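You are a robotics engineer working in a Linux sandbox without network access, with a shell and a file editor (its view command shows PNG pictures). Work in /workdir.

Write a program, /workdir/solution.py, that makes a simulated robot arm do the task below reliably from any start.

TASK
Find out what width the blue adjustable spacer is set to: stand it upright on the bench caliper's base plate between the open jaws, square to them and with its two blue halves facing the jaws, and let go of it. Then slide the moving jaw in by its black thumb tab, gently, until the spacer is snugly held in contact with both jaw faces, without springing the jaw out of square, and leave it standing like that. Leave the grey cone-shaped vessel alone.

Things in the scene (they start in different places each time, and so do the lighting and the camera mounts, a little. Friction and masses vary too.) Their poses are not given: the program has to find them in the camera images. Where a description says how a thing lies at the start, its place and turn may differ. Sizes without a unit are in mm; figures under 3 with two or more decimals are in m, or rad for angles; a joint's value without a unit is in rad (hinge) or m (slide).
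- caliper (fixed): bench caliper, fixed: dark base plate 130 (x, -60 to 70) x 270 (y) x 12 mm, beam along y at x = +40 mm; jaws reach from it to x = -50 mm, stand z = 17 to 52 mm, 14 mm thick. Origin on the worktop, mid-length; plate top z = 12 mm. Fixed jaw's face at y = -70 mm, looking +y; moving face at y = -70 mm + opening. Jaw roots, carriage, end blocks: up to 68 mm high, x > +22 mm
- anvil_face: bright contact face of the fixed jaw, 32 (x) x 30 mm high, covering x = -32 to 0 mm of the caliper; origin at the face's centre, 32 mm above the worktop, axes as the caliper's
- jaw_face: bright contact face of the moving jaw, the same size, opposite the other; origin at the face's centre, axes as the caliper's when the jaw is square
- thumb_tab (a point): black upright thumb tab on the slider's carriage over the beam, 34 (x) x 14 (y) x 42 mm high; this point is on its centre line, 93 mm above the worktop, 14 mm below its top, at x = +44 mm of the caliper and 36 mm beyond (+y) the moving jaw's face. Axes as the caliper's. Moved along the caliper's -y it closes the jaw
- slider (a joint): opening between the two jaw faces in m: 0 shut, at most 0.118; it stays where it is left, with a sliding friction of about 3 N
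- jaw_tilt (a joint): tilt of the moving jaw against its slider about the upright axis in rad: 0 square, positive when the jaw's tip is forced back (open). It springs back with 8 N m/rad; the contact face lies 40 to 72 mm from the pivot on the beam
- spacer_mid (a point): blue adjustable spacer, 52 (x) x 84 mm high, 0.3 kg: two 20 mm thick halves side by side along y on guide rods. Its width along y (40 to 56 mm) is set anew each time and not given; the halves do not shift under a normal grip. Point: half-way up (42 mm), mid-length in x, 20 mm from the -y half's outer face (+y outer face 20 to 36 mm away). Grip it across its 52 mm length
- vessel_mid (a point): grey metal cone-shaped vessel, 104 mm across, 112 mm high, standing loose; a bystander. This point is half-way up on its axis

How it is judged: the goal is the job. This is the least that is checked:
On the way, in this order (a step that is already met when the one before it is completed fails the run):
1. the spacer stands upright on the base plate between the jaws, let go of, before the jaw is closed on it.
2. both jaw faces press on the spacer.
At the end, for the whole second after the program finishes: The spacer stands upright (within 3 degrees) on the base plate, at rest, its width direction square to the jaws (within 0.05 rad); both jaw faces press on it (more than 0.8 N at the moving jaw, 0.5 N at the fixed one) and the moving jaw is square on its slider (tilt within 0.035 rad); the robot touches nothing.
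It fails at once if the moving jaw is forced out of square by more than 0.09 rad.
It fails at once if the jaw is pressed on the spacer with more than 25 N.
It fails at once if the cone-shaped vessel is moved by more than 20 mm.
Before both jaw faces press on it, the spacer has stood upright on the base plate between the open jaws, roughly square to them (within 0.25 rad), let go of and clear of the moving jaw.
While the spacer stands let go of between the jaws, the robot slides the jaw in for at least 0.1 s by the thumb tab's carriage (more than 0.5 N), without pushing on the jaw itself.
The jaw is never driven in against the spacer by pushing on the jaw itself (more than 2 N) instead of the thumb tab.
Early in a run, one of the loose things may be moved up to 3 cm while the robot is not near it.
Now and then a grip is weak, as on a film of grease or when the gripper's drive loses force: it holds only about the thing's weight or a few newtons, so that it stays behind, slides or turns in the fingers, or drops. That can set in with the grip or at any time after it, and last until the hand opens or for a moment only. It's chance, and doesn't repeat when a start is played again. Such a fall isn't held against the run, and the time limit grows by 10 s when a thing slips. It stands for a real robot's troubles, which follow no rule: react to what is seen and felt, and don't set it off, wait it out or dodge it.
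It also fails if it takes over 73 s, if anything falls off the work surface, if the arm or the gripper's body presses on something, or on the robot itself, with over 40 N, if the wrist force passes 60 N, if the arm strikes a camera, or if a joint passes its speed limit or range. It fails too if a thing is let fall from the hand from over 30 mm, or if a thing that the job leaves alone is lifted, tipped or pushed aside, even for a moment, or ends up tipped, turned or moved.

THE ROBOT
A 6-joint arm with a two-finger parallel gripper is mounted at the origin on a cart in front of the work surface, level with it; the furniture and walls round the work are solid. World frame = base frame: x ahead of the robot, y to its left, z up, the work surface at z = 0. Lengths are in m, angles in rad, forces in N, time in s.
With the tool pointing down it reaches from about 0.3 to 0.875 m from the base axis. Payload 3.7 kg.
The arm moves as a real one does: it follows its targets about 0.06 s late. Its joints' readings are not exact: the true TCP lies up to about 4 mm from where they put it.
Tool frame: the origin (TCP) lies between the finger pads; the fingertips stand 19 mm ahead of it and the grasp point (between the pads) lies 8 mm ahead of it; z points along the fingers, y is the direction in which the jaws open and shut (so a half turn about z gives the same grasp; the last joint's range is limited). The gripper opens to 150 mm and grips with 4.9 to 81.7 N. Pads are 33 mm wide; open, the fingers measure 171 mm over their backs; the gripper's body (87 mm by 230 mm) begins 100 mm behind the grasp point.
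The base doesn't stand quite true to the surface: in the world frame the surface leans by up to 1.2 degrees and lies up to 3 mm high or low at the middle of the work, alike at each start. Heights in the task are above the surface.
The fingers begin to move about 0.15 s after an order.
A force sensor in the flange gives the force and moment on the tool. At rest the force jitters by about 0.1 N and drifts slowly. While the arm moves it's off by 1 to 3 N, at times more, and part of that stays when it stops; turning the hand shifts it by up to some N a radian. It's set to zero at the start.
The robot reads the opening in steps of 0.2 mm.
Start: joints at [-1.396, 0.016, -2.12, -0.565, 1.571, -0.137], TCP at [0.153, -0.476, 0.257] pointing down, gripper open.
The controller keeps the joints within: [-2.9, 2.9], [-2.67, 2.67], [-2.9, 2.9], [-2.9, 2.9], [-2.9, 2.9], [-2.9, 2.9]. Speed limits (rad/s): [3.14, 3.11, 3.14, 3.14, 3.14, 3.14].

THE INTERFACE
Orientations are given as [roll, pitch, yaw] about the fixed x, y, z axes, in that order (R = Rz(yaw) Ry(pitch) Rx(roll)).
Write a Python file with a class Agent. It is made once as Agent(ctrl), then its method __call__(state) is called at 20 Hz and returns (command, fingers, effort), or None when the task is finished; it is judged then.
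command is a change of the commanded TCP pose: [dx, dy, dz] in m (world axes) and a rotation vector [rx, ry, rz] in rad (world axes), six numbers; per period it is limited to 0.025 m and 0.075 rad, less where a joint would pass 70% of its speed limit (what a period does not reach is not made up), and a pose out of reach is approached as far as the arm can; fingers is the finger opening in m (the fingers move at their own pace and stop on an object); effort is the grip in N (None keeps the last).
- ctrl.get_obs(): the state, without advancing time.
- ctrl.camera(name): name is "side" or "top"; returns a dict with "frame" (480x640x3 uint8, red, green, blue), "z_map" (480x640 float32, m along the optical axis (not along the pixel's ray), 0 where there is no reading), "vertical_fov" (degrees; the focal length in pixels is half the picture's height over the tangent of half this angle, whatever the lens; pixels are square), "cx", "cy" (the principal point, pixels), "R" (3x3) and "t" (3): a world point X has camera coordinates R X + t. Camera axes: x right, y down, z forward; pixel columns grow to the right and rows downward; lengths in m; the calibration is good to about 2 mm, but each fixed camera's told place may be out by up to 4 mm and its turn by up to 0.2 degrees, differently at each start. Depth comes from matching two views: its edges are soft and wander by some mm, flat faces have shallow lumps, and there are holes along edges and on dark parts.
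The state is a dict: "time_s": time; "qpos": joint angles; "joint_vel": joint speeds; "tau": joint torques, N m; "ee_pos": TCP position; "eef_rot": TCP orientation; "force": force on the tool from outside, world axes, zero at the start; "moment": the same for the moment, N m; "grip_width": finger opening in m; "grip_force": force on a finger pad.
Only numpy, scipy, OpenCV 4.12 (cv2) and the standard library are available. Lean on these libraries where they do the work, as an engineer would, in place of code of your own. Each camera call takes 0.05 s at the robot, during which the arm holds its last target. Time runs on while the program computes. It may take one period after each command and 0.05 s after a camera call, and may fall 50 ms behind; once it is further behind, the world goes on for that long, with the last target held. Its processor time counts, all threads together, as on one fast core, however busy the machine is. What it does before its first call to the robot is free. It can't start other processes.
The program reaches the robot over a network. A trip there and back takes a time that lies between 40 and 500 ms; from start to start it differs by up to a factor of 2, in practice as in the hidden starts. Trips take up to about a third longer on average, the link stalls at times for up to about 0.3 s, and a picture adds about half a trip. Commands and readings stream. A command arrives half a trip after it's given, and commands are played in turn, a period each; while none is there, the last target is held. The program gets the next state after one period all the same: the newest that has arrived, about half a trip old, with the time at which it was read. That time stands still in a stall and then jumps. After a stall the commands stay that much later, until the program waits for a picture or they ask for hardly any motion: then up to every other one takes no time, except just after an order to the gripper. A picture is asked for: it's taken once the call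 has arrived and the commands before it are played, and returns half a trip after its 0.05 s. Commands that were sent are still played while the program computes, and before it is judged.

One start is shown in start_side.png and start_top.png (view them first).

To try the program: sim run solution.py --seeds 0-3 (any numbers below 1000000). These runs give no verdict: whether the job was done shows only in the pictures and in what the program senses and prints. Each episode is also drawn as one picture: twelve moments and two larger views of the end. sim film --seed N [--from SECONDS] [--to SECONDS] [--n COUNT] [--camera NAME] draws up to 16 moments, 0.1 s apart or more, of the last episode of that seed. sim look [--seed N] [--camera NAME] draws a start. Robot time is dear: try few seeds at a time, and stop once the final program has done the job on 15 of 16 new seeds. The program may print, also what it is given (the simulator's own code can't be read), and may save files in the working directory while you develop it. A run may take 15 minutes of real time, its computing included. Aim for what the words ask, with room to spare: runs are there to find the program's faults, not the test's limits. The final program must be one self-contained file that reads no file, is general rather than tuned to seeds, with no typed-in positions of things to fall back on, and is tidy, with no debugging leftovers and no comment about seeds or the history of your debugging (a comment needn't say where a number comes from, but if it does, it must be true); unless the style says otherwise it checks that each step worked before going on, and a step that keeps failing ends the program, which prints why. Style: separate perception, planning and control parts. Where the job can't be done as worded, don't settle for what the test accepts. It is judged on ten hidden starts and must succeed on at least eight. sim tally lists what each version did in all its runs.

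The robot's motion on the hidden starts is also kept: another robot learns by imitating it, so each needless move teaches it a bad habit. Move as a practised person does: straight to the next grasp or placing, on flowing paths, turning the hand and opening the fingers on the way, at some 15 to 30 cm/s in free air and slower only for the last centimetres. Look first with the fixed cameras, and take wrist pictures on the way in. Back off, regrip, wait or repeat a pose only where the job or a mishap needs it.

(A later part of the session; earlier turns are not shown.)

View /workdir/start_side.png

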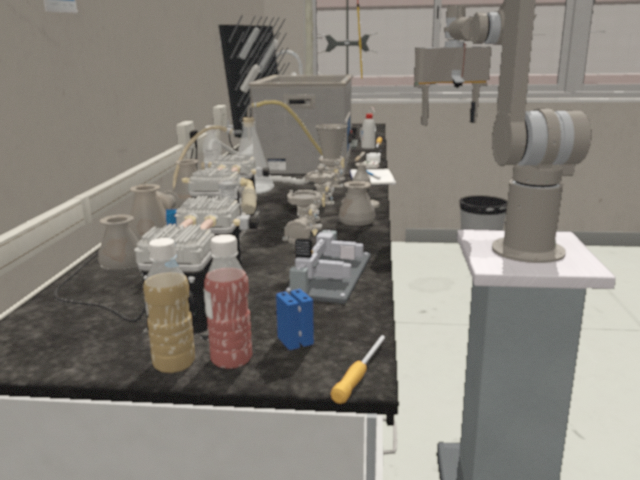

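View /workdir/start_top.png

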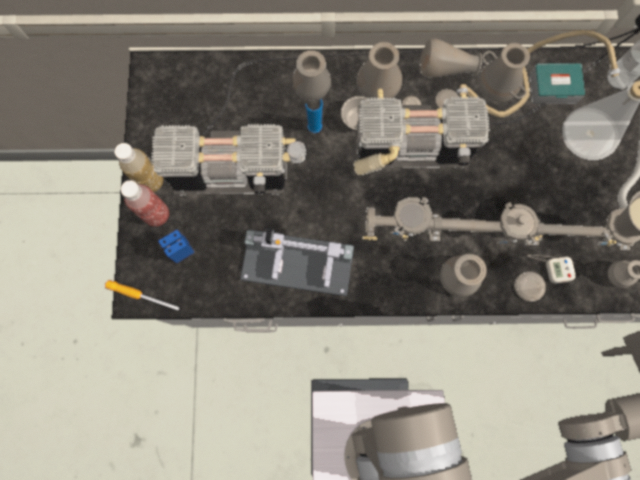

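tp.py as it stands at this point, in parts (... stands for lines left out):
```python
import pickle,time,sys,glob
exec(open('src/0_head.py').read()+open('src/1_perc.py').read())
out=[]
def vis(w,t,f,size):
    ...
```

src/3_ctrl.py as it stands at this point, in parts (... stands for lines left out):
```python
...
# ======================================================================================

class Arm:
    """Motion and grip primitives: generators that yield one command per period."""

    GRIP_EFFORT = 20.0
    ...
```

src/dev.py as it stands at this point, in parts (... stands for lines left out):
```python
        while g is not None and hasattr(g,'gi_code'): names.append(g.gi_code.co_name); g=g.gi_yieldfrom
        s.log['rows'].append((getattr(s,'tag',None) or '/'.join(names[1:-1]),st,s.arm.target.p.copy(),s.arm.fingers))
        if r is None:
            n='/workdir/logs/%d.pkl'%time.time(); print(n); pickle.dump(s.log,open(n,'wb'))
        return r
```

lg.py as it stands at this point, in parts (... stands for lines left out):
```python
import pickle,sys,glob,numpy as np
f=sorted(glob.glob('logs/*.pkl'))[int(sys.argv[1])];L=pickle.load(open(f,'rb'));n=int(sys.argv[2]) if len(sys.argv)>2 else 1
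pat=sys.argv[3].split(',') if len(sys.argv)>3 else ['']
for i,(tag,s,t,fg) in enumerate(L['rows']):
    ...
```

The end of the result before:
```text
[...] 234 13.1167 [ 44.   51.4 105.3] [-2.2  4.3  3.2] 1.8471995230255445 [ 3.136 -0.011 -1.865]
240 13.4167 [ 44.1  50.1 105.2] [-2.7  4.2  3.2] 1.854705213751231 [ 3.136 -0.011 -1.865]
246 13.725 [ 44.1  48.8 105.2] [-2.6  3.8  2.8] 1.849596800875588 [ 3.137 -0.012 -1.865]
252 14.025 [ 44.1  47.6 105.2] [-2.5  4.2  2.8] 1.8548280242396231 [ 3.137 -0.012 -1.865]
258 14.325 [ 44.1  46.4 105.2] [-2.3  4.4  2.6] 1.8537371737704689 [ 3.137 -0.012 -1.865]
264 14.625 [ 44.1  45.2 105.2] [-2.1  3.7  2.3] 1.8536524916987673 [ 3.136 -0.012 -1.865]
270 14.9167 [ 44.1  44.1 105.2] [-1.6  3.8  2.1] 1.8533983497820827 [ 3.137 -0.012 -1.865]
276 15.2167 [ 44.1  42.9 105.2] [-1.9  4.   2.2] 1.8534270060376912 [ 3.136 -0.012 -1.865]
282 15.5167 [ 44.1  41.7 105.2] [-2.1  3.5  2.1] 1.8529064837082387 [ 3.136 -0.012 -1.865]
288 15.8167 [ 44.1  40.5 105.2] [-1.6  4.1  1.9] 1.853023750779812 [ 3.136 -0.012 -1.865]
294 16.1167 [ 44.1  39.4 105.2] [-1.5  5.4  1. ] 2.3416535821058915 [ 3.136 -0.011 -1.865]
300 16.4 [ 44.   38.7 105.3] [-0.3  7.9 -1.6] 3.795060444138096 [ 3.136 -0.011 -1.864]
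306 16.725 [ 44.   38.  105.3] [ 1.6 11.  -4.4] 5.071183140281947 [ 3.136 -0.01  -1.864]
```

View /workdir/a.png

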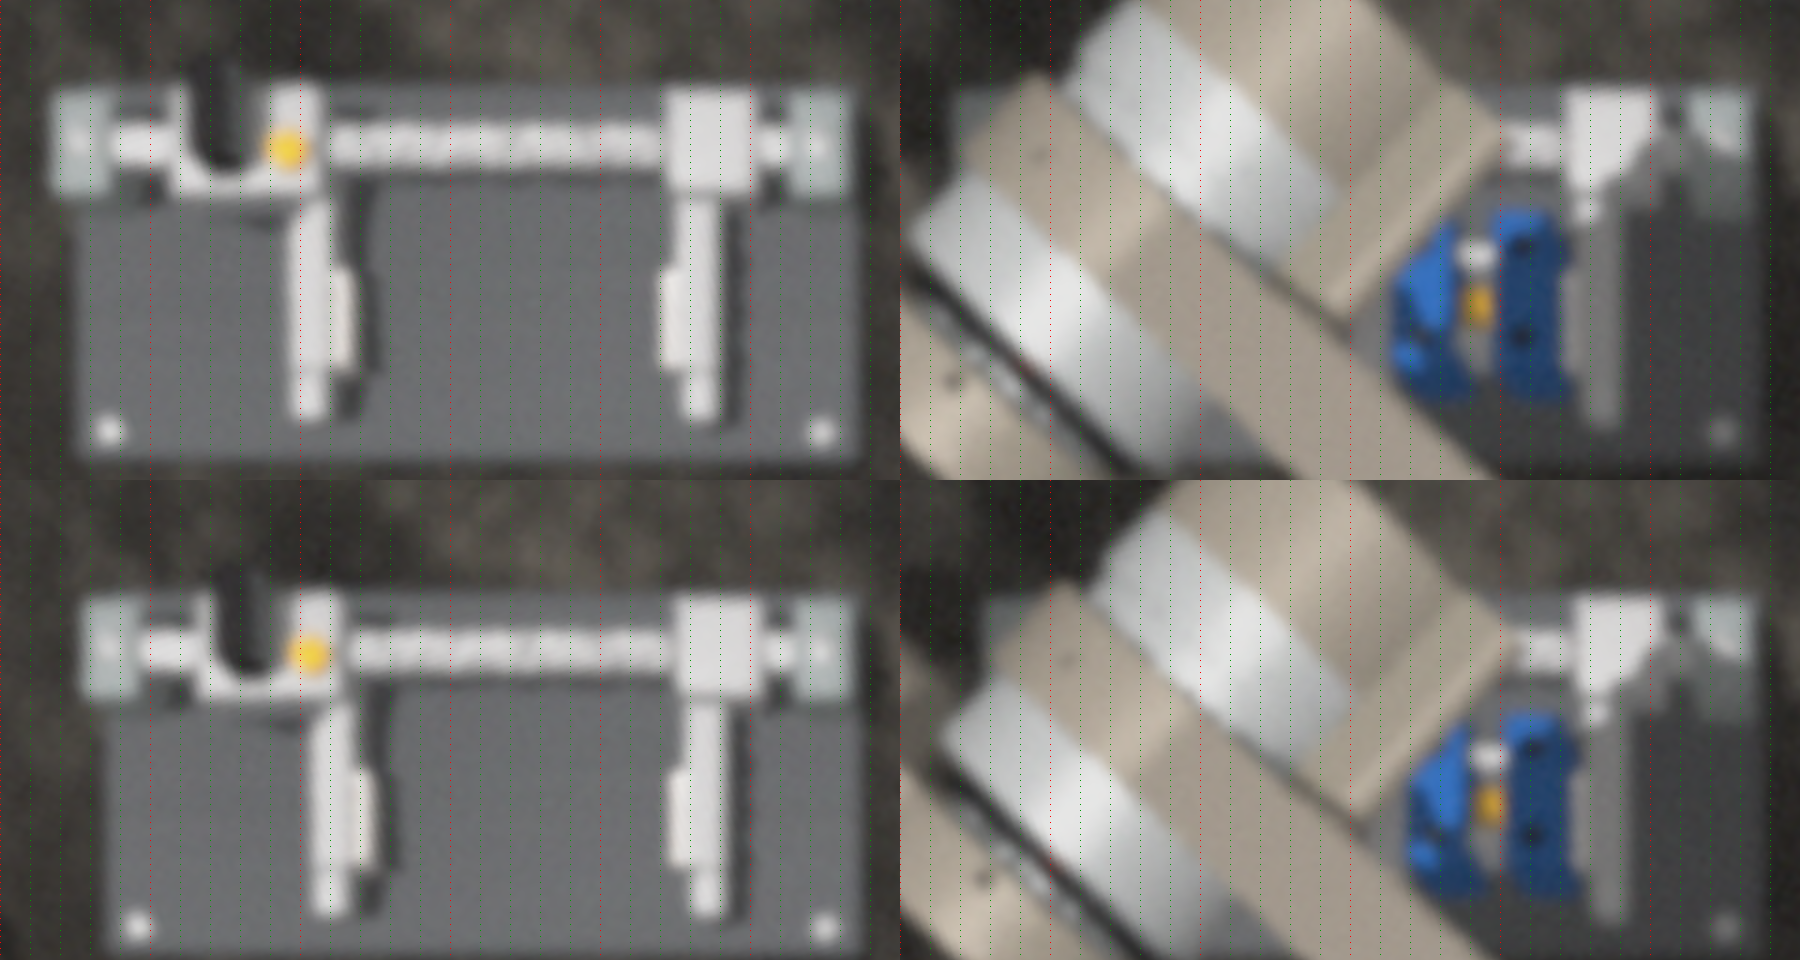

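```bash
cd /workdir; cat > t6.py <<'E'
from solution import *
import pickle
class Sp(Spacer):
    def __init__(s,pose,w,q): s.pose,s.width,s.q=pose,w,q
    def parts(s,eye):
        th,hx,hr,L,hy=s.q;outer=s.width/2/MM;near=1 if eye[1]>0 else -1
        def half(side,m):
            y=side*(outer-hy)
            return [box((-L/2,L/2),(side*outer,side*(outer-th)),(-42,42),m)]+[box((x-hr,x+hr),(y-hr,y+hr),(42,42),None) for x in(-hx,hx)]
        rods=[box((x-4.5,x+4.5),(th-outer,outer-th),(z-4,z+4),None) for z in(-22,22) for x in(-14,14)]
        return half(-near,1)+rods+[box((-5,5),(th-outer,outer-th),(-5,5),None)]+half(near,0)
class Ca(Caliper):
    def __init__(s,pose,o,q): s.pose,s.opening,s.q=pose,o,q
    def parts(s,eye=(0,0,1)):
        pt,jt,af,c0,c1,k,t,r0,r1,e0,e1=s.q
        steel, block, black, brass, polished = 1, 2, 3, 4, 5
        face = (s.ANVIL_Y + s.opening) / MM
        parts = [s.PLATE]
        parts += [box((-54, -46), (y - 4, y + 4), (12, 14), polished) for y in (-122, 122)]
        parts += [box((22, 58), (e0 * side, e1 * side), (12, 58), block) for side in (-1, 1)]
        parts += [box((33, 47), (-e0, e0), (22, 60), steel),box((22, 58), (r0, r1), (17, 68), steel),box((22, 58), (face + c0, face + c1), (17, 68), steel),
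                  box((33, 45), (face + k-6, face + k+6), (68, 76), brass),box((27, 61), (face + t-7, face + t+7), (68, 107), black)]
        for y, back in ((af, -1), (face, 1)):
            pad = box((-32, 0), (y, y + pt * back), (17, 47), polished)
            jaw = box((-34, 22), (y + pt * back, y + (pt+jt) * back), (17, 52), steel)
            parts += [pad, jaw] if (eye[1] - jaw.centre[1]) * back > 0 else [jaw, pad]
            parts.append(box((-50, -34), (y + (pt+1) * back, y + (pt+jt-1) * back), (17, 49), steel))
        return parts
np.set_printoptions(precision=1,suppress=True,linewidth=200)
for i in range(6):
    d=pickle.load(open(f'data/s{i}.pkl','rb'));S=Perception(d['top'],d['side']);v=S.view('top',d['top'])
    w=S._spacer_window(v,S.spacer,9);q0=np.array([20,15,3,52,10.])
    f=fit([w],lambda x:Sp(S.spacer.pose*Pose([x[0],x[1],0],turn(Z,x[2])),S.spacer.width+x[3],q0+x[4:]),np.array([.0005,.0005,.02,.001,.6,.6,.6,1,.6]),40)
    m=[]
    for b in(.6,.7,.8,.9,1,1.1): Window.BLUR=b;m.append(w.misfit(f)*1e3)
    Window.BLUR=.9
    w=S._caliper_window(v,S.caliper);q1=np.array([6,14,-70,7,56,15,36,-102,-72,114,134.]);C=S.caliper
    g=fit([w],lambda x:Ca(C.pose*Pose([x[0],x[1],x[4]],turn(Z,x[2])),C.opening+x[3],q1+x[5:]),np.array([.001,.001,.01,.001,.005]+[1]*11),40)
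    print(i,'W %.1f %.1f'%(S.spacer.width*1e3,f.width*1e3),f.q,np.array(m),'| open %.1f %.1f'%(C.opening*1e3,g.opening*1e3),(g.pose.p-C.pose.p)*1e3,g.q)
E
OMP_NUM_THREADS=1 python3 t6.py
```

```text
0 W 54.3 53.8 [19.5 15.   2.9 52.7 10.4] [25.  20.4 17.9 16.8 16.9 17.7] | open 103.4 106.1 [  2.3   0.3 -12.4] [   5.3   13.3  -70.     6.9   53.9   18.7   34.3 -102.2  -73.8  114.6  132.5]
1 W 47.6 47.5 [19.6 15.1  3.  52.2 10.2] [12.8  7.8  5.   3.6  3.4  3.9] | open 96.5 96.9 [ 0.7 -0.2 -2.4] [   5.4   13.   -70.     6.5   55.    15.9   38.3 -101.6  -72.6  113.3  132.3]
2 W 51.9 51.6 [19.8 15.1  3.  51.7 10.3] [19.  13.5 10.5  9.3  9.4 10.4] | open 100.2 102.1 [ 1.2 -0.1 -6.5] [   4.1   14.5  -70.8    6.4   54.9   19.1   34.2 -103.   -73.6  114.6  132.5]
3 W 47.7 46.9 [18.7 15.1  3.2 52.2  9.8] [16.1 10.6  7.4  6.   5.8  6.6] | open 91.5 92.0 [ 0.5 -0.8 -3.2] [   6.    13.4  -69.2    6.8   55.9   17.    37.4 -101.6  -72.4  113.9  132.4]
4 W 47.1 47.6 [20.  15.1  2.8 52.2 10.6] [16.4 11.   8.1  6.8  6.8  7.7] | open 100.7 102.2 [  2.    0.1 -10.6] [   4.8   14.2  -70.3    5.8   55.2   13.9   35.7 -103.1  -73.8  114.3  132.7]
5 W 46.8 46.8 [19.7 15.   2.9 50.9 10.2] [16.9 10.9  7.7  6.3  6.4  7.5] | open 90.2 93.2 [  3.3  -1.3 -17.1] [   3.7   14.2  -71.1    5.1   54.7   12.2   36.8 -101.6  -73.1  114.1  132.3]
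```

```bash
cd /workdir; python3 - <<'E'
s=open('src/0_head.py').read()
s=s.replace("from scipy.spatial.transform","from scipy.spatial import cKDTree\nfrom scipy.spatial.transform")
s=s.replace('''message says why."""
''','''message says why."""


class Mishap(Exception):
    """A step that went wrong but can be tried again; `near` is where the spacer should still stand."""

    def __init__(self, message, near=None):
        super().__init__(message)
        self.near = near
''')
s=s.replace("def parts(self, eye=(0, 0, 1)):","def parts(self, eye=Z):")
s=s.replace("(114 * side, 134 * side)","(114 * side, 132.5 * side)").replace("(-102, -72), (17","(-102, -73), (17").replace("(face + 7, face + 56)","(face + 6, face + 55)")
s=s.replace("(y, y + 6 * back)","(y, y + 5 * back)").replace("(y + 6 * back, y + 20 * back)","(y + 5 * back, y + 19 * back)").replace("(y + 7 * back, y + 19 * back)","(y + 6 * back, y + 18 * back)")
s=s.replace('''    def parts(self, eye):
        """Its boxes in''','''    @property
    def outline(self):
        return self.pose.to_world(corners(self.hull))

    @property
    def upright(self):
        return angle_between(self.pose.R[:, 2], Z) < 0.1

    def parts(self, eye):
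        """Its boxes in''')
s=s.replace('''    def __init__(self, pose, opening):
        self.pose, self.opening = pose, opening
''','''    def __init__(self, pose, opening):
        self.pose, self.opening = pose, opening

    def superstructure(self):
        """Its boxes without the plate and the plate's two screws."""
        return self.parts()[3:]
''')
open('src/0_head.py','w').write(s)

s=open('src/1_perc.py').read()
a=s.index('    def keep_near');b=s.index('    def coverage')
s=s[:a]+'''    def silhouette(self, outline, margin=0):
        """The pixels within `margin` of the hull of some world points."""
        hull = cv2.convexHull(np.round((self.view.project(outline) - self.low) * 16).astype(np.int32))
        mask = cv2.fillConvexPoly(np.zeros(self.image.shape, np.uint8), hull, 1, shift=4)
        return grow(mask, margin)

'''+s[b:]
s=s.replace('''class View:''','''def grow(mask, margin):
    return cv2.dilate(mask.astype(np.uint8), np.ones((2 * margin + 1,) * 2, np.uint8)) > 0


class View:''')
s=s.replace('''        self.blue = cv2.subtract(self.rgb[..., 2], self.rgb[..., 0])
''','''        self.grey = cv2.cvtColor(self.rgb, cv2.COLOR_RGB2GRAY)
        self.blue = cv2.subtract(self.rgb[..., 2], self.rgb[..., 0])
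        hue_fits = cv2.inRange(cv2.cvtColor(self.rgb, cv2.COLOR_RGB2HSV), (103, 90, 0), (120, 255, 255))
        self.spacer_mask = (hue_fits > 0) & (self.blue >= 22)
''')
a=s.index('    def spacer_mask');b=s.index('class Window')
s=s[:a].rstrip()+'\n\n\n'+s[b:]
s=s.replace("cv2.remap(cv2.cvtColor(top.rgb, cv2.COLOR_RGB2GRAY), pixels","cv2.remap(top.grey, pixels").replace("_detect_caliper(self, top, cloud)","_detect_caliper(self, top)").replace("Caliper(Pose(), opening).parts()[3:]","Caliper(Pose(), opening).superstructure()")
a=s.index('        self.surface, height = ');b=s.index('    def view(self')
s=s[:a]+'''        self.surface, height = self._find_surface(View(top_shot).cloud(4))
        self.caliper = None
        spacer = self._find_standing_spacer(View(top_shot, -height * Z))
        disagreement = self._side_camera_shift(View(side_shot), spacer)
        # Across the side camera's line of sight both cameras are equally good: meet half-way.
        across = side_shot["R"][0] * [1, 1, 0]
        correction = -0.5 * (disagreement @ across) * across
        self.offsets = {"top": correction - height * Z, "side": correction + disagreement}
        self.spacer = Spacer(spacer.pose.moved(correction), spacer.width)
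        top = self.view("top", top_shot)
        self.caliper = self._refine_caliper(top, self._detect_caliper(top))
        self.bench, self.clutter = self._split_cloud(top.cloud(2))

'''+s[b:]
a=s.index('    @staticmethod\n    def _caliper_window');b=s.index('    def _find_standing_spacer')
s=s[:a]+'''    @staticmethod
    def _caliper_window(top, caliper):
        outline = caliper.pose.to_world(np.vstack([corners(part) for part in caliper.parts()]))
        window = Window(top, top.grey, outline, 4)
        window.used = window.silhouette(outline, 3) & ~grow(top.spacer_mask[window.rows, window.cols], 3)
        return window

    def _refine_caliper(self, top, guess):
        def build(d):
            return Caliper(guess.pose * Pose([d[0], d[1], 0], turn(Z, d[2])), guess.opening + d[3])

        window = self._caliper_window(top, guess)
        caliper = fit([window], build, np.array([MM, MM, 0.01, MM]), 8)
        if window.misfit(caliper) > 0.45:
            raise Failure("the caliper's picture does not match its model")
        return caliper

    def reread_opening(self, top):
        """Follow the slider, in case it has been knocked."""
        window = self._caliper_window(top, self.caliper)
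        pose = self.caliper.pose
        guess = min((Caliper(pose, opening) for opening in np.arange(40, 119, 3) * MM), key=window.misfit)
        self.caliper = fit([window], lambda d: Caliper(pose, guess.opening + d[0]), np.array([MM]), 6)

    def _blue_points(self, view):
        """World points on the largest patch of the spacer's blue within reach."""
        count, labels = cv2.connectedComponents(grow(view.spacer_mask, 4).astype(np.uint8))
        rows, cols = np.nonzero(view.spacer_mask & (view.depth > 0))
        points, patch = view.points(rows, cols), labels[rows, cols]
        near = (np.hypot(*points[:, :2].T) < self.REACH) & (np.abs(points[:, 2] - 0.07) < 0.1)
        sizes = np.bincount(patch[near], minlength=count)
        if sizes.max() < 60:
            raise Failure("the spacer is nowhere to be seen on the bench")
        return points[near & (patch == sizes.argmax())]

    def _spacer_window(self, view, spacer, margin):
        """The blue channel round the spacer, without the pixels where something is in front."""
        window = Window(view, view.blue, spacer.outline, margin)
        depth = view.depth[window.rows, window.cols]
        nearest = view.pose.to_local(spacer.outline)[:, 2].min()
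        hidden = (depth > 0) & (depth < nearest - 15 * MM)
        hidden &= view.points(window.rows, window.cols)[..., 2] > 30 * MM
        if self.caliper:
            eye, centre = self.caliper.pose.to_local([view.pose.p, spacer.pose.p])
            for part in self.caliper.superstructure():
                if np.linalg.norm(part.centre - eye) < np.linalg.norm(centre - eye):
                    hidden |= window.silhouette(self.caliper.pose.to_world(corners(part)))
        window.used = ~grow(hidden & ~view.spacer_mask[window.rows, window.cols], 2)
        return window

    @staticmethod
    def _overlap(window, spacer):
        """How well the model covers the blue that is seen, from 0 to 1, whatever the shadows."""
        seen = window.view.spacer_mask[window.rows, window.cols][window.used]
        model = window.coverage(spacer)[:, 0] < 0.55
        return (seen & model).sum() / max((seen | model).sum(), 150)

'''+s[b:]
s=s.replace('''        if points is None:
            raise Failure("the spacer was not found")
''','')
s=s.replace('''        if window.misfit(spacer) > 0.2:
''','''        if self._overlap(window, spacer) < 0.55:
''')
a=s.index('    def _align_side_camera');b=s.index('    def _split_cloud')
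s=s[:a]+'''    def _side_camera_shift(self, side, spacer):
        """The shift that makes the side camera see the spacer where the top camera does."""
        def build(d):
            return Spacer(spacer.pose.moved(side.pose.R[:, :2] @ d), spacer.width)

        window = self._spacer_window(side, spacer, 12)
        seen = fit([window], build, np.array([MM, MM]), 14)
        shift = spacer.pose.p - seen.pose.p
        credible = self._overlap(window, seen) > 0.7 and np.linalg.norm(shift) < 20 * MM
        return shift if credible else np.zeros(3)

'''+s[b:]
s=s.replace('''        height = self.height_of(cloud)
        plan =''','''        cloud = cloud[(cloud[:, 0] > 0.25) & (np.hypot(*cloud[:, :2].T) < 1.05)]
        height = self.height_of(cloud)
        plan =''')
s=s[:s.index('    def track_spacer')]+'''    def track_spacer(self, views, expected):
        """The spacer standing within some 3 cm of `expected` on the same level, or None."""
        def shifted(spacer, d):
            moved = spacer.pose.moved(self.surface.R[:, :2] @ d[:2])
            return Spacer(moved * Pose(R=turn(Z, d[2])), spacer.width)

        windows = [self._spacer_window(view, expected, 6) for view in views]
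        if self._overlap(windows[0], expected) < 0.8:
            wide = self._spacer_window(views[0], expected, 24)
            grid = product(np.arange(-32, 33, 8) * MM, np.arange(-30, 31, 15) * MM, [0])
            expected = max((shifted(expected, d) for d in grid), key=lambda s: self._overlap(wide, s))
            windows = [self._spacer_window(view, expected, 8) for view in views]
        found = fit(windows, lambda d: shifted(expected, d), np.array([MM, 2 * MM, 0.05]), 7)
        return found if self._overlap(windows[0], found) > 0.78 else None

    def locate_spacer(self, top, side):
        """The spacer in whatever pose it has come to rest: standing, lying or leaning."""
        width = self.spacer.width
        points = self._blue_points(top)
        crest = points[points[:, 2] > np.median(points[:, 2])]
        xy, level = crest[:, :2].mean(axis=0), np.median(self.height_of(crest))
        guesses = [Spacer(self.on_surface(xy, yaw, max(level - half, half)) * Pose(R=rest), width)
                   for rest, half in ((np.eye(3), Spacer.HEIGHT / 2), (turn(X, np.pi / 2), width / 2),
                                      (turn(Y, np.pi / 2), Spacer.LENGTH / 2))
                   for yaw in np.arange(0, np.pi, np.pi / 10)]
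        bounds = Spacer(self.on_surface(xy, 0, level / 2 + 10 * MM), Spacer.HEIGHT)
        windows = [self._spacer_window(view, bounds, 18) for view in (top, side)]

        def misfit(spacer):
            return sum(window.misfit(spacer) for window in windows)

        def refine(start, rounds):
            def build(d):
                return Spacer(Pose(start.pose.p + d[:3], start.pose.R @ turn(d[3:], 1.0)), width)
            return fit(windows, build, np.array([MM, MM, 2 * MM, 0.05, 0.05, 0.05]), rounds)

        def turned(spacer, R):
            return Spacer(spacer.pose * Pose(R=R), width)

        best = min((refine(guess, 10) for guess in sorted(guesses, key=misfit)[:5]), key=misfit)
        windows = [self._spacer_window(view, best, 8) for view in (top, side)]
        best = min((refine(turned(best, turn(X, flip) @ turn(Z, quarter)), 7)
                    for flip, quarter in product((0, np.pi), (0, np.pi / 2))), key=misfit)
        if self._overlap(windows[0], best) < 0.55:
            raise Failure("the spacer's pose cannot be made out")
        return self._settled(best, windows)

    def _settled(self, spacer, windows):
        """Refit the spacer as lying flat on the bench or the plate, if it nearly does."""
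        ups = spacer.pose.R.T @ self.surface.R[:, 2]
        axis = np.abs(ups).argmax()
        base = self.height_of(spacer.pose.p) - spacer.hull.half[axis]
        on_plate = distance_to_box(self.caliper.pose.to_local(spacer.pose.p) * [1, 1, 0], Caliper.PLATE) == 0
        support = Caliper.PLATE_TOP if on_plate else 0.0
        if abs(ups[axis]) < np.cos(0.1) or abs(base - support) > 7 * MM:
            return spacer
        level = turn(np.cross(np.sign(ups[axis]) * spacer.pose.R[:, axis], self.surface.R[:, 2]), 1.0)
        flat = Pose(spacer.pose.p + (support - base) * Z, level @ spacer.pose.R)

        def build(d):
            return Spacer(Pose(flat.p + [d[0], d[1], 0], turn(self.surface.R[:, 2], d[2]) @ flat.R), spacer.width)

        return fit(windows, build, np.array([MM, MM, 0.03]), 5)


'''
open('src/1_perc.py','w').write(s)

s=open('src/2_plan.py').read()
s=s.replace('''Transfer = namedtuple("Transfer", "grasp place span target")''','''# A grip (the hand in the spacer's frame, and the width between the pads), and a move made with it.
Grip = namedtuple("Grip", "hand span")
Transfer = namedtuple("Transfer", "grasp place span target")''')
a=s.index('    def obstacles');b=s.index('    def push_start')
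s=s[:a]+'''    def _obstacles(self, spacer=None, plate=True):
        caliper = self.scene.caliper
        parts = caliper.parts() if plate else caliper.superstructure()
        points = [self.scene.clutter] + [self._lid(caliper.pose, part) for part in parts]
        if spacer is not None:
            lattice = np.array(list(product(np.linspace(-1, 1, 6), repeat=3)))
            points.append(spacer.pose.to_world(lattice * spacer.hull.half))
        return np.vstack(points)

    def _clearance(self, pose, parts, points):
        """How far some boxes at a pose stay from the points and from the bench."""
        hulls = pose.to_world(np.vstack([corners(part) for part in parts]))
        near = np.all((points > hulls.min(axis=0) - 0.03) & (points < hulls.max(axis=0) + 0.03), axis=1)
        local = pose.to_local(points[near])
        return min(self.scene.height_of(hulls).min(),
                   *(distance_to_box(local, part).min(initial=0.03) for part in parts))

    def _approach_clearance(self, hand, opening, points):
        parts = hand_parts(opening)
        return min(self._clearance(backed_off(hand, back), parts, points) for back in (0, self.HOVER))

    def _cheapest(self, options, clearance):
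        """Of (cost, choice) pairs the cheapest with full clearance, else the roomiest that fits."""
        best, most = None, MM
        for _, choice in sorted(options, key=lambda option: option[0])[:150]:
            room = clearance(choice)
            if room >= self.CLEARANCE:
                return choice
            if room > most:
                best, most = choice, room
        return best

    def is_seated(self, spacer, check_turn=True):
        """Whether the spacer stands between the jaws well enough to close them."""
        caliper = self.scene.caliper
        local = caliper.pose.inverse() * spacer.pose
        gap = local.p[1] - spacer.width / 2 - Caliper.ANVIL_Y
        return (spacer.upright and abs(local.p[0] - Caliper.FACE_X) < 12 * MM
                and abs(local.p[2] - Caliper.PLATE_TOP - Spacer.HEIGHT / 2) < 4 * MM
                and -6 * MM < gap < caliper.opening - spacer.width - 3 * MM
                and (not check_turn or abs(local.R[0, 1]) < 0.12))

    def _seats(self, spacer):
        """The two poses in which the spacer may be set down between the jaws."""
        caliper = self.scene.caliper
        gap = min(self.ANVIL_GAP, (caliper.opening - spacer.width) / 2)
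        if gap < 6 * MM:
            raise Failure("the jaws are not open far enough for the spacer")
        centre = [Caliper.FACE_X, Caliper.ANVIL_Y + gap + spacer.width / 2, Caliper.PLATE_TOP + Spacer.HEIGHT / 2]
        return [caliper.pose * Pose(centre, turn(Z, yaw)) for yaw in (0, np.pi)]

    def _free_spots(self, spacer):
        """A few places on the bench near the spacer, away from things and from the bench's edge."""
        scene = self.scene
        spots = scene.bench[::25, :2]
        radius = np.hypot(*spots.T)
        spots = spots[(radius > 0.38) & (radius < 0.65)]
        spots = spots[cKDTree(self._obstacles()[:, :2]).query(spots)[0] > 60 * MM]
        around = spots[:, None] + 60 * MM * np.array([[1, 0], [-1, 0], [0, 1], [0, -1]])
        spots = spots[cKDTree(scene.bench[:, :2]).query(around)[0].max(axis=1) < 10 * MM]
        chosen = []
        for spot in spots[np.argsort(np.linalg.norm(spots - spacer.pose.p[:2], axis=1))]:
            if all(np.linalg.norm(spot - other) > 70 * MM for other in chosen):
                chosen.append(spot)
        return chosen[:5]

    def _grips(self, spacer, axis):
        """Reachable grips across the spacer's x or y axis, with their costs."""
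        closing, span = (X, Spacer.LENGTH) if axis == 0 else (Y, spacer.width)
        for lean, side, shallow in product(np.radians(np.arange(-180, 180, 10)), (0, np.pi), (0, 8 * MM)):
            R = turn(closing, lean) @ turn(Z, side + (np.pi / 2 if axis == 0 else 0)) @ HAND_DOWN
            if (spacer.pose.R @ R)[2, 2] < -0.5:
                point = self.GRASP_HEIGHT * Z if abs(lean) < 1.3 else np.zeros(3)
                hand = backed_off(Pose(point, R), GRASP_AHEAD + shallow)
                if self.reachable(spacer.pose * hand):
                    yield 200 * shallow, Grip(hand, span)

    def _transfer_to(self, hand, spacer, axes, targets):
        points, options, grasp_room = self._obstacles(), [], {}
        for cost, grip in (option for axis in axes for option in self._grips(spacer, axis)):
            grasp = spacer.pose * grip.hand
            grasp_room[grasp] = self._approach_clearance(grasp, grip.span + self.PICK_SLACK, points)
            for target in targets if grasp_room[grasp] > MM else []:
                place = target * grip.hand
                if self.reachable(place):
                    leaning = sum(angle_between(pose.R[:, 2], -Z) ** 2 for pose in (grasp, place))
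                    effort = 0.5 * self._turning(hand, grasp) + self._turning(grasp, place) + 12 * leaning
                    options.append((cost + effort + 5 * np.linalg.norm(place.p - grasp.p),
                                    Transfer(grasp, place, grip.span, target)))
        return self._cheapest(options, lambda move: min(
            grasp_room[move.grasp], self._approach_clearance(move.place, move.span + self.RELEASE_SLACK, points)))

    def transfer(self, hand, spacer):
        """Move the spacer to its seat; failing that stand it on the bench, or lay it there."""
        move = self._transfer_to(hand, spacer, [0], self._seats(spacer))
        if move is None:
            spots, stand = self._free_spots(spacer), self.scene.on_surface
            standing = [stand(spot, yaw, Spacer.HEIGHT / 2) for spot in spots for yaw in np.arange(8) * np.pi / 4]
            lying = [stand(spot, np.arctan2(spot[1], spot[0]) + yaw, spacer.width / 2) * Pose(R=turn(X, roll))
                     for spot in spots for yaw in (0, np.pi) for roll in (-np.pi / 2, np.pi / 2)]
            move = self._transfer_to(hand, spacer, [0, 1], standing) or self._transfer_to(hand, spacer, [0, 1], lying)
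        if move is None:
            raise Failure("there is no room for the hand to move the spacer")
        return move

    def out_of_sight(self, hand, place):
        """A pose to the right of `place`, from which the arm hides it from neither camera."""
        azimuth = min(np.arctan2(place[1], place[0]), 0.35) - 0.6
        return Pose([0.42 * np.cos(azimuth), 0.42 * np.sin(azimuth), 0.23],
                    join_rotation([0, 0, self.joint_zero + azimuth - self._last_joint(hand)]))

'''+s[b:]
s=s.replace("self.scene.caliper, self.obstacles(), []","self.scene.caliper, self._obstacles(), []")
a=s.index('        def clearance(start):')
s=s[:a]+'''        def clearance(start):
            return min(self._clearance(start, hand_parts(0), points),
                       *(self._clearance(start.moved(share * stroke), hand_parts(0), self.scene.clutter)
                         for share in (0.5, 1)))

        best = self._cheapest(options, clearance)
        if best is None:
            raise Failure("there is no room for the hand to push the thumb tab")
        return best

    def line(self, start, end):
        return Path([start.p, end.p], [], [self._angles(start), self._angles(end)])

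    def withdraw(self, hand):
        """Straight back off the thumb tab, then up."""
        back = hand.p + 14 * MM * self.scene.caliper.pose.R[:, 1]
        return Path([hand.p, back, back + 45 * MM * Z], [9 * MM], [self._angles(hand)] * 2)

    def _arch(self, start, end, rise, fall, clearance, margin, straight):
        """The lowest path that leaves along `rise`, arrives against `fall` and keeps the margin."""
        angles = [self._angles(start), self._angles(end)]
        ends = [(min(0.7 * clearance(pose), clearance(pose) - MM), pose.p[:2]) for pose in (start, end)]
        distance = np.linalg.norm((end.p - start.p)[:2])

        def free(pose):
            relaxed = [room + 0.25 * np.linalg.norm(pose.p[:2] - place) for room, place in ends]
            return clearance(pose) >= min(margin, *relaxed)

        for extra, swerve in product(np.arange(0, 0.2, 12 * MM), (0, 0.2) if distance > 0.15 else (0,)):
            level = min(start.p[2] + rise[2], end.p[2] + fall[2]) + extra
            first, last = (pose.p + way + Z * max(level - pose.p[2] - way[2], 0)
                           for pose, way in ((start, rise), (end, fall)))
            via, rounding = [first, last], [0.06, 0.06]
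            middle = (first + last) / 2
            radius = np.hypot(*middle[:2])
            bowed = max(radius - swerve * distance, 0.37, 0.74 - radius)
            if distance > 0.15 and abs(bowed - radius) > 5 * MM:
                middle[:2] *= bowed / radius
                via, rounding = [first, middle, last], [0.06, 0.4, 0.06]
            path = Path([start.p, *via, end.p], rounding, angles, straight)
            if all(map(free, path.samples(max(distance / 25, 12 * MM)))):
                return path
        raise Failure("there is no free path for the hand")

    def reach(self, start, end, opening, spacer, rise=0.0, fall=30 * MM):
        """A path for the empty hand, which leaves and arrives along its fingers."""
        points, parts = self._obstacles(spacer), hand_parts(opening)
        margin = 25 * MM if np.linalg.norm(end.p - start.p) > 0.2 else 8 * MM
        return self._arch(start, end, -rise * start.R[:, 2], -fall * end.R[:, 2],
                          lambda hand: self._clearance(hand, parts, points), margin, (rise, 0.5 * fall))

    def carry(self, move, spacer, short):
        """A path for the hand with the spacer in it, ending `short` above the place."""
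        points, parts = self._obstacles(plate=False), hand_parts(move.span)
        held = move.place.inverse() * move.target

        def clearance(hand):
            return min(self._clearance(hand, parts, points) + 10 * MM,
                       self._clearance(hand * held, [spacer.hull], points))

        return self._arch(move.grasp, move.place.moved(short * Z), 60 * MM * Z, (55 * MM - short) * Z,
                          clearance, 20 * MM, (35 * MM, 55 * MM))


'''
s=s.replace('''        return [Pose(self.points[i], join_rotation(self.angles[i])) for i in picks]''','''        return (Pose(self.points[i], join_rotation(self.angles[i])) for i in picks)''')
s=s.replace('''    def timed(self, speed, tails=()):
        """One pose per period; each of `tails` is a (length, speed) limit on the path's end."""''','''    def timed(self, speed, tail=0.0, tail_speed=np.inf):
        """One pose per period, from rest to rest, slower over the last `tail` metres."""''')
s=s.replace('''        for length, slow in tails:
            limit = np.where(self.along >= self.length - length, np.minimum(limit, slow), limit)
''','''        limit = np.where(self.along >= self.length - tail, np.minimum(limit, tail_speed), limit)
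''')
open('src/2_plan.py','w').write(s)
E
cat > src/3_ctrl.py <<'E'
# ======================================================================================
# Control
# ======================================================================================

class Arm:
    """Motion and grip primitives: generators that yield one command per period."""

    BUMP_FORCE = 14.0

    def __init__(self, state):
        self.forces = deque(maxlen=8)
        self.update(state)
        self.target = self.pose
        self.velocity = np.zeros(3)
        self.fingers, self.effort = state["grip_width"], None

    def update(self, state):
        self.time = state["time_s"]
        self.pose = Pose(state["ee_pos"], Rotation.from_euler("xyz", state["eef_rot"]).as_matrix())
        self.force = np.asarray(state["force"])
        self.forces.append(self.force)
        self.opening, self.pad_force = state["grip_width"], state["grip_force"]

    def step(self, pose=None):
        pose = pose or self.target
        command = np.r_[pose.p - self.target.p, rotvec(pose.R @ self.target.R.T)]
        self.target, self.velocity = pose, command[:3] / PERIOD
        yield command, self.fingers, self.effort

    def wait(self, condition, seconds):
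        for _ in range(round(seconds / PERIOD)):
            if condition():
                return True
            yield from self.step()
        return condition()

    def brake(self):
        while np.linalg.norm(self.velocity) > 0.03:
            yield from self.step(self.target.moved(0.55 * self.velocity * PERIOD))

    def lead(self, direction):
        """How far the commands are ahead of the last reading."""
        return (self.target.p - self.pose.p) @ direction

    def bumped(self):
        """A jump in the wrist force; its slow drift while the arm moves does not count."""
        return np.linalg.norm(self.force - self.forces[0]) > self.BUMP_FORCE

    def follow(self, poses, each_step=None):
        """Stream a path with the empty hand; on a bump, back out the way it came."""
        self.forces = deque([self.force], maxlen=8)
        for i, pose in enumerate(poses):
            if self.bumped():
                for earlier in poses[max(i - 10, 0):i][::-1]:
                    yield from self.step(earlier)
                raise Mishap("the hand bumped into something")
            if each_step:
                each_step(pose)
            yield from self.step(pose)

    def grip(self, span, effort):
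        """Close on a thing `span` wide; True if the pads then press on it firmly."""
        self.fingers, self.effort = span - 20 * MM, effort
        yield from self.wait(lambda: self.opening < span + 2 * MM, 1.5)
        firm = yield from self.wait(lambda: self.pad_force > 0.75 * effort, 0.4)
        return firm and abs(self.opening - span) < 3 * MM

    def holds(self, span):
        return self.opening > span - 4 * MM and self.pad_force > 0.2

    def release(self, opening):
        self.fingers = opening
        if not (yield from self.wait(lambda: self.pad_force < 0.2 and self.opening > opening - 11 * MM, 2.0)):
            raise Failure("the fingers do not open")


class JawPush:
    """Slides the jaw in by its tab: briskly while it runs free, then creeping until it seats."""

    SPEED, CREEP = 0.045, 0.004
    CREEP_ZONE = 4 * MM
    MAX_LEAD = 2 * MM           # while creeping, so that a late reading cannot hide a rising force
    SEAT_RISE = 3.0             # over the force that slides jaw and spacer
    MIN_FORCE, MAX_FORCE = 6.5, 11.0
    STIFFNESS = 3.8 / MM        # of jaw and hand together, as measured

    def __init__(self, arm, direction, gap, stroke):
        """The tab is expected `gap` ahead along `direction`, and the seat `stroke` beyond that."""
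        self.arm, self.direction, self.gap, self.stroke = arm, direction, gap, stroke
        self.origin = arm.pose.p
        self.readings = []      # (travel, wrist force against the push, pad force)

    def _sense(self):
        arm = self.arm
        self.readings.append(((arm.pose.p - self.origin) @ self.direction, -arm.force @ self.direction, arm.pad_force))
        self.travel, force, pads = np.array(self.readings).T
        self.force = force - np.median(force[:6])
        loaded = self.force > 2.0
        touching = np.flatnonzero((pads > 0.5) | (loaded & np.r_[loaded[1:], False]))
        self.touch = self.travel[max(touching[0] - 1, 0):touching[0] + 1].mean() if touching.size else None
        behind = np.abs(self.travel[-1] - self.travel - 3.5 * MM) < 2 * MM
        self.sliding = np.median(self.force[behind]) if behind.any() else 0.0

    def run(self):
        """Push until the jaw is seated; returns how far the slider travelled."""
        arm, speed = self.arm, 0.0
        deadline = arm.time + 15
        while True:
            self._sense()
            force = self.force[-2:].mean()
            seat = min(self.touch or self.gap - 6 * MM, self.gap + 8 * MM) + self.stroke
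            to_creep = seat - self.CREEP_ZONE - (arm.target.p - self.origin) @ self.direction
            firm = force > max(self.sliding + self.SEAT_RISE, self.MIN_FORCE)
            if force > self.MAX_FORCE or (firm and self.travel[-1] > seat - self.CREEP_ZONE):
                break
            if self.travel[-1] > seat + 14 * MM or arm.time > deadline:
                raise Failure("the jaw met no resistance where the spacer should be")
            speed = min(speed + 0.015, self.SPEED, self.CREEP + 3.5 * max(to_creep, 0))
            if arm.lead(self.direction) > self.MAX_LEAD + max(to_creep, 0) + 0.25 * speed * (to_creep > 0):
                speed = 0.0
            yield from arm.step(arm.target.moved(self.direction * speed * PERIOD))
        for _ in range(5):
            yield from arm.step()
            self._sense()
        rise = self.force[-2:].mean() - self.sliding
        if self.touch is None or rise < 0.6 * self.SEAT_RISE:
            raise Failure("the jaw does not stay pressed on the spacer")
        return self.travel[-1] - rise / self.STIFFNESS - self.touch


class Agent:
    """Sequences the job and recovers from mishaps."""

    ATTEMPTS = 6
    LAST_TRY = 60.0     # no new attempt is begun after this time

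    def __init__(self, ctrl):
        self.ctrl = ctrl
        self.arm = self.scene = self.planner = None
        self.job = None

    def __call__(self, state):
        if self.job is None:
            self.arm = Arm(state)
            self.job = self.run(state["qpos"][5])
        self.arm.update(state)
        try:
            return next(self.job, None)
        except Failure as failure:
            print(f"Stopped: {failure}.")
            return None

    def look(self, name):
        view = self.scene.view(name, self.ctrl.camera(name))
        self.arm.update(self.ctrl.get_obs())
        return view

    def run(self, last_joint):
        self.scene = Perception(self.ctrl.camera("top"), self.ctrl.camera("side"))
        self.planner = Planner(self.scene, self.arm.target, last_joint)
        spacer, mishap = self.scene.spacer, None
        for attempt in range(self.ATTEMPTS):
            try:
                if mishap:
                    spacer = yield from self.find_spacer(mishap.near)
                if not self.planner.is_seated(spacer):
                    spacer = yield from self.move_spacer(spacer, look_again=attempt == 0)
                    if not self.planner.is_seated(spacer):
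                        raise Mishap("the spacer had to be set down for a new grip")
                yield from self.go_to_tab(spacer)
                yield from self.close_jaw(spacer)
                return
            except Mishap as trouble:
                mishap = trouble
                print(f"{self.arm.time:.1f} s: {mishap}.")
                if self.arm.time > self.LAST_TRY:
                    break
        raise Failure(f"giving up after {attempt + 1} attempts, as {mishap}")

    def find_spacer(self, near):
        """Look for the spacer from where the hand is; if that won't do, clear the view first."""
        arm, scene, planner = self.arm, self.scene, self.planner
        if near is not None and near.upright:
            found = scene.track_spacer([self.look("side")], near)
            if found and np.linalg.norm(found.pose.p - near.pose.p) < 10 * MM:
                return Spacer(Pose(found.pose.p, near.pose.R), near.width)
        places = [arm.target.p] + ([near.pose.p] if near else [])
        aside = planner.out_of_sight(arm.target, min(places, key=lambda place: place[1]))
        rise = np.clip(0.17 - arm.target.p[2], 0.02, 0.09)
        yield from arm.follow(planner.reach(arm.target, aside, arm.fingers, None, rise, 0).timed(0.3))
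        top = self.look("top")
        spacer = scene.locate_spacer(top, self.look("side"))
        scene.reread_opening(top)
        return spacer

    def move_spacer(self, spacer, look_again):
        """Pick the spacer up and set it down; returns it as it should stand then."""
        arm, planner = self.arm, self.planner
        move = planner.transfer(arm.target, spacer)
        arm.fingers = move.span + planner.PICK_SLACK
        if look_again:
            spacer, move = yield from self.approach_and_look(spacer, move)
        yield from self.descend(spacer, move)

        # A toppled spacer is held off its centre of mass, and its place in the hand is less sure.
        effort, doubt = (15.0, 5 * MM) if spacer.upright else (40.0, 12 * MM)
        closing = arm.grip(move.span, effort)
        yield next(closing)
        path = planner.carry(move, spacer, doubt).timed(0.25, 25 * MM, 0.09)
        if not (yield from closing):
            yield from arm.release(move.span + planner.PICK_SLACK)
            raise Mishap("the grip is weak or the spacer is not between the pads", spacer)

        yield from self.carry(path, spacer, move)
        yield from self.touch_down(move, doubt)
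        yield from arm.release(move.span + planner.RELEASE_SLACK)
        return Spacer(move.target, spacer.width)

    def approach_and_look(self, spacer, move):
        """Come to just above the spacer and see whether it has been moved meanwhile."""
        arm, scene, planner = self.arm, self.scene, self.planner
        hover = backed_off(move.grasp, planner.HOVER)
        yield from arm.follow(planner.reach(arm.target, hover, arm.fingers, spacer).timed(0.3))
        side = self.look("side")
        found = scene.track_spacer([side], spacer)
        if found and np.linalg.norm(found.pose.p - spacer.pose.p) < 4 * MM:
            return spacer, move
        found = found and scene.track_spacer([side, self.look("top")], found)
        if not found:
            raise Mishap("the spacer is not where it was seen")
        print(f"{arm.time:.1f} s: the spacer has been moved.")
        move = planner.transfer(arm.target, found)
        arm.fingers = move.span + planner.PICK_SLACK
        return found, move

    def descend(self, spacer, move):
        """Bring the open fingers round the spacer, straight in if they are lined up already."""
        arm, planner = self.arm, self.planner
        offset = move.grasp.inverse() * arm.target
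        if np.hypot(*offset.p[:2]) < 4 * MM and np.linalg.norm(rotvec(offset.R)) < 0.1:
            path = planner.line(arm.target, move.grasp)
        else:
            inside = np.linalg.norm(offset.p) < 45 * MM or arm.target.p[2] < 0.115
            path = planner.reach(arm.target, move.grasp, arm.fingers, spacer, 40 * MM * inside, planner.HOVER)
        yield from arm.follow(path.timed(0.25, 40 * MM, 0.13))

    def carry(self, poses, spacer, move):
        """Stream the path, until its end or until a spacer that has slid down touches early."""
        arm = self.arm
        for pose in poses:
            if not arm.holds(move.span):
                stayed = np.linalg.norm((arm.pose.p - move.grasp.p)[:2]) < 40 * MM
                arm.fingers = move.span + self.planner.PICK_SLACK
                yield from arm.brake()
                raise Mishap("the spacer slipped out of the fingers", spacer if stayed else None)
            arriving = np.linalg.norm((arm.pose.p - move.place.p)[:2]) < 6 * MM
            if arriving and arm.force[2] - arm.forces[0][2] > 7.0:
                return
            yield from arm.step(pose)

    def touch_down(self, move, doubt):
        """Lower the spacer slowly until the support takes its weight."""
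        arm = self.arm
        hanging = np.median([force[2] for force in arm.forces][:5])
        while arm.force[2] - hanging < 4.5 or arm.pose.p[2] > move.place.p[2] + 32 * MM:
            if not arm.holds(move.span) or arm.pose.p[2] < move.place.p[2] - doubt - 5 * MM:
                break
            yield from arm.step(arm.target.moved(-Z * 0.014 * PERIOD * (arm.lead(-Z) < 3.5 * MM)))
        yield from arm.step(arm.target.moved(Z * np.clip(arm.lead(-Z) - MM, 0, 12 * MM)))

    def go_to_tab(self, spacer):
        """Lift clear, shut the fingers on the way, come down behind the tab and check the spacer."""
        arm, planner = self.arm, self.planner
        above_spacer = spacer.outline[:, 2].max() + TIP_AHEAD + 5 * MM

        def shut_when_clear(pose):
            if pose.p[2] > above_spacer:
                arm.fingers = 0.0

        rise = 45 * MM if arm.target.p[2] < above_spacer else 0.0
        path = planner.reach(arm.target, planner.push_start(arm.target), arm.fingers, spacer, rise, 40 * MM)
        yield from arm.follow(path.timed(0.25, 15 * MM, 0.1), shut_when_clear)
        seen = self.scene.track_spacer([self.look("side")], spacer)
        if not (seen and planner.is_seated(seen, check_turn=False)):
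            raise Mishap("the spacer is not standing between the jaws")
        if not (yield from arm.wait(lambda: arm.opening < 3 * MM, 1.5)):
            raise Failure("the fingers do not shut")

    def close_jaw(self, spacer):
        """Seat the jaw on the spacer, let go of the tab, check the result and report the width."""
        arm, caliper = self.arm, self.scene.caliper
        push = JawPush(arm, -caliper.pose.R[:, 1], self.planner.TAB_GAP, caliper.opening - spacer.width)
        try:
            reading = caliper.opening - (yield from push.run())
        except Failure:
            yield from arm.follow(self.planner.withdraw(arm.target).timed(0.15))
            raise
        yield from arm.follow(self.planner.withdraw(arm.target).timed(0.15))
        if abs(reading - spacer.width) > 8 * MM:
            raise Failure(f"the jaw stopped at {reading / MM:.0f} mm, but the spacer "
                          f"looks {spacer.width / MM:.0f} mm wide")
        self.scene.caliper = Caliper(caliper.pose, spacer.width)
        centre = [Caliper.FACE_X, Caliper.ANVIL_Y + spacer.width / 2, Caliper.PLATE_TOP + Spacer.HEIGHT / 2]
        held = Spacer(caliper.pose * Pose(centre), spacer.width)
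        seen = self.scene.track_spacer([self.look("side")], held)
        if not seen or np.linalg.norm(seen.pose.p - held.pose.p) > 15 * MM:
            raise Failure("the jaw is closed, but the spacer is not seen standing in it")
        print(f"Done: the caliper reads {reading / MM:.1f} mm "
              f"(the top camera made the spacer {spacer.width / MM:.1f} mm wide).")
E
sed -i 's/from collections import namedtuple/from collections import deque, namedtuple/' src/0_head.py
cat > src/dev.py <<'E'


import pickle, time
_Agent = Agent
_ov = Perception._overlap
_track = Perception.track_spacer
def _tr(s, views, e):
    f=_track(s,views,e)
    print('  track', f and ((f.pose.p-e.pose.p)/MM).round(1), f and rotvec(e.pose.R.T@f.pose.R)[2].round(2), f and _ov(s._spacer_window(views[0],f,6),f).round(2)); return f
Perception.track_spacer=_tr
_run=JawPush.run
def _r(s):
    r=yield from _run(s)
    print('  push touch %.1f stroke %.1f/%.1f sliding %.1f peak %.1f pad %.1f'%(s.touch/MM,r/MM,s.stroke/MM,s.sliding,s.force.max(),s.readings[-1][2])); return r
JawPush.run=_r
_loc=Perception.locate_spacer
def _l(s,a,b):
    f=_loc(s,a,b); l=s.caliper.pose.inverse()*f.pose; print('  located',(l.p/MM).round(1),l.R.round(2).tolist()); return f
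Perception.locate_spacer=_l
class _Ctrl:
    def __init__(s, c, log): s.c=c; s.log=log
    def get_obs(s): return s.c.get_obs()
    def camera(s, n):
        r=s.c.camera(n); s.log['shots'].append((n,len(s.log['rows']),r)); return r
class Agent(_Agent):
    def __init__(s, ctrl):
        s.log={'shots':[],'rows':[]}; super().__init__(_Ctrl(ctrl,s.log))
    def run(s,j):
        yield from _Agent.run(s,j)
        if AFTER:
            yield from s.arm.follow(s.planner.reach(s.arm.target,s.planner.out_of_sight(s.arm.target,s.arm.target.p*[1,.3,1]),0,None,.02,0).timed(.3))
            top=s.look('top'); f=_loc(s.scene,top,s.look('side')); s.scene.reread_opening(top); l=s.scene.caliper.pose.inverse()*f.pose
            print('  after: open %.1f'%(s.scene.caliper.opening/MM),(l.p/MM).round(1),'gap %.1f'%((l.p[1]-f.width/2)/MM+70),rotvec(l.R).round(3))
    def __call__(s, st):
        try:
            r=super().__call__(st)
        except Exception:
            import traceback; print(traceback.format_exc()); r=None
        g=s.job; names=[]
        while g is not None and hasattr(g,'gi_code'): names.append(g.gi_code.co_name); g=g.gi_yieldfrom
        tag='/'.join(names[2:-1])
        if r is not None: r=SABOTAGE(s,tag,r)
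        s.log['rows'].append((tag,st,s.arm.target.p.copy(),s.arm.fingers))
        if r is None:
            n='/workdir/logs/%d.pkl'%(time.time()*1000); print(n); pickle.dump(s.log,open(n,'wb'))
        return r
AFTER=True
SABOTAGE=lambda s,tag,r:r
E
sh build.sh
cat > tq.py <<'E'
from solution import *
import pickle,time,glob
for i in range(6):
    d=pickle.load(open(f'data/s{i}.pkl','rb'));S=Perception(d['top'],d['side']);h=Arm(d['st']).pose
    P=Planner(S,h,d['st']['qpos'][5]);T=[time.process_time()];tk=lambda:T.append(time.process_time())
    mv=P.transfer(h,S.spacer);tk()
    a=P.reach(h,backed_off(mv.grasp,P.HOVER),.096,S.spacer);ta=a.timed(.3);tk()
    v=S.view('side',d['side2']);s2=S.track_spacer([v],S.spacer);tk()
    b=P.carry(mv,S.spacer,.005);tb=b.timed(.25,.025,.09);tk()
    st=P.push_start(mv.place);tk()
    c=P.reach(mv.place,st,.068,Spacer(mv.target,S.spacer.width),.045,.04);tc=c.timed(.25);tk()
    f=S.locate_spacer(S.view('top',d['top2']),v);tk()
    print(i,'%.1f'%(S.caliper.opening*1e3),np.diff(T).round(2),[round(len(x)*.05,2) for x in(ta,tb,tc)],P._angles(mv.grasp).round(2),P._angles(mv.place).round(2),P._angles(st).round(2),'z',(b.points[:,2].max()-mv.grasp.p[2]).round(3),c.points[:,2].max().round(3),np.hypot(*a.points[:,:2].T).min().round(2),((s2.pose.p-S.spacer.pose.p)*1e3).round(1),S._overlap(S._spacer_window(v,s2,6),s2).round(2),'loc',((f.pose.p-S.spacer.pose.p)*1e3).round(1),rotvec(S.spacer.pose.R.T@f.pose.R).round(2), len(P._free_spots(f)))
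    for dx in([.025,.015,0],[-.02,.02,0],[0,-.03,0]):
        e=Spacer(S.spacer.pose.moved(dx),S.spacer.width);s2=S.track_spacer([v],e);print('   ',s2 and ((s2.pose.p-S.spacer.pose.p)*1e3).round(1),end='')
    print()
L=pickle.load(open(sorted(glob.glob('logs/*.pkl'))[0],'rb'));sh=L['shots']
S=Perception(sh[0][2],sh[1][2]);C=S.caliper
for k,y in ((4,-.03),(6,-.043),(8,-.043)):
    if k>4:S.caliper=Caliper(C.pose,S.spacer.width)
    v=S.view(sh[k][0],sh[k][2]);f=S.track_spacer([v],Spacer(C.pose*Pose([-.016,y,.054]),S.spacer.width));print(sh[k][:2],f and (C.pose.to_local(f.pose.p)*1e3,rotvec(C.pose.R.T@f.pose.R)[2],S._overlap(S._spacer_window(v,f,6),f)))
E
OMP_NUM_THREADS=1 python3 tq.py
```

```text
0 104.3 [0.11 0.02 0.02 0.09 0.02 0.02 1.06] [1.8, 2.75, 1.4] [-0.01  0.01 -0.96] [-0.01  0.01 -1.86] [-0.01  0.01 -1.86] z 0.084 0.14 0.38 [0. 0. 0.] 0.93 loc [ 0.2 -0.1  0. ] [-0. -0. -0.] 5
    [0.5 0.9 0.3]    [-0.1  0.2  0. ]    [ 0.2 -1.  -0.3]
1 97.4 [0.1  0.02 0.04 0.09 0.02 0.02 1.05] [1.55, 3.05, 1.3] [-0.01  0.01 -0.75] [-0.01  0.01 -1.44] [ 0.02 -0.17 -1.44] z 0.084 0.144 0.46 [-0.3 -0.5  0. ] 0.94 loc [ 0.2 -0.   0. ] [-0.    0.    0.01] 5
    [-0.4  0.4  0.3]    [-0.3 -0.2 -0. ]    [-0.3 -1.1 -0.2]
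2 101.3 [0.21 0.02 0.03 0.1  0.02 0.02 0.81] [2.05, 2.35, 1.3] [-0.01  0.01 -2.6 ] [-0.01  0.01 -1.83] [-0.01  0.01 -1.83] z 0.084 0.144 0.43 [ 0.   0.5 -0. ] 0.9 loc [ 0.4 -0.4 -0. ] [ 0.    0.   -0.02] 5
    [-0.1  1.3  0.3]    [-0.1  1.7  0. ]    [ 0.4  0.4 -0.3]
3 92.4 [0.14 0.02 0.02 0.08 0.01 0.02 1.07] [3.65, 2.6, 1.3] [-0.01  0.01  1.01] [-0.01  0.01  1.54] [-0.01  0.01  1.54] z 0.084 0.146 0.38 [ 0.3 -0.2  0. ] 0.95 loc [ 0.2 -0.  -0. ] [-0.  0.  0.] 5
    [0.1 0.6 0.4]    [ 0.2 -0.   0.1]    [ 0.5 -1.3 -0.4]
4 101.4 [0.16 0.02 0.03 0.1  0.02 0.02 0.99] [1.8, 2.8, 1.4] [-0.01  0.01 -1.52] [-0.01  0.01 -1.84] [-0.06 -0.16 -1.84] z 0.084 0.139 0.47 [-0.5 -0.8  0. ] 0.93 loc [ 0. -0. -0.] [-0.    0.    3.14] 5
    [0.7 0.6 0.4]    [ 2.4 -0.9 -0.1]    [-0.2 -1.7 -0.3]
5 91.5 [0.21 0.02 0.02 0.09 0.02 0.02 0.87] [1.95, 2.1, 1.3] [-0.01  0.   -1.58] [-0.01  0.   -1.74] [-0.01  0.   -1.74] z 0.084 0.145 0.41 [0. 0. 0.] 0.92 loc [ 0.3 -0.  -0. ] [ 0. -0. -0.] 4
    [0.5 1.8 0.2]    [3.  1.9 0.1]    [ 0.6 -3.  -0.3]
('side', 183) (array([-13.44718692, -26.77432734,  54.        ]), np.float64(0.019671722529165953), np.float64(0.928698752228164))
('side', 448) (array([-16.38266948, -38.65279355,  54.        ]), np.float64(0.05371311264746239), np.float64(0.9632063074901446))
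('side', 468) (array([-14.20942958, -39.94034375,  54.        ]), np.float64(-0.03189490295993528), np.float64(0.9702072538860104))
```

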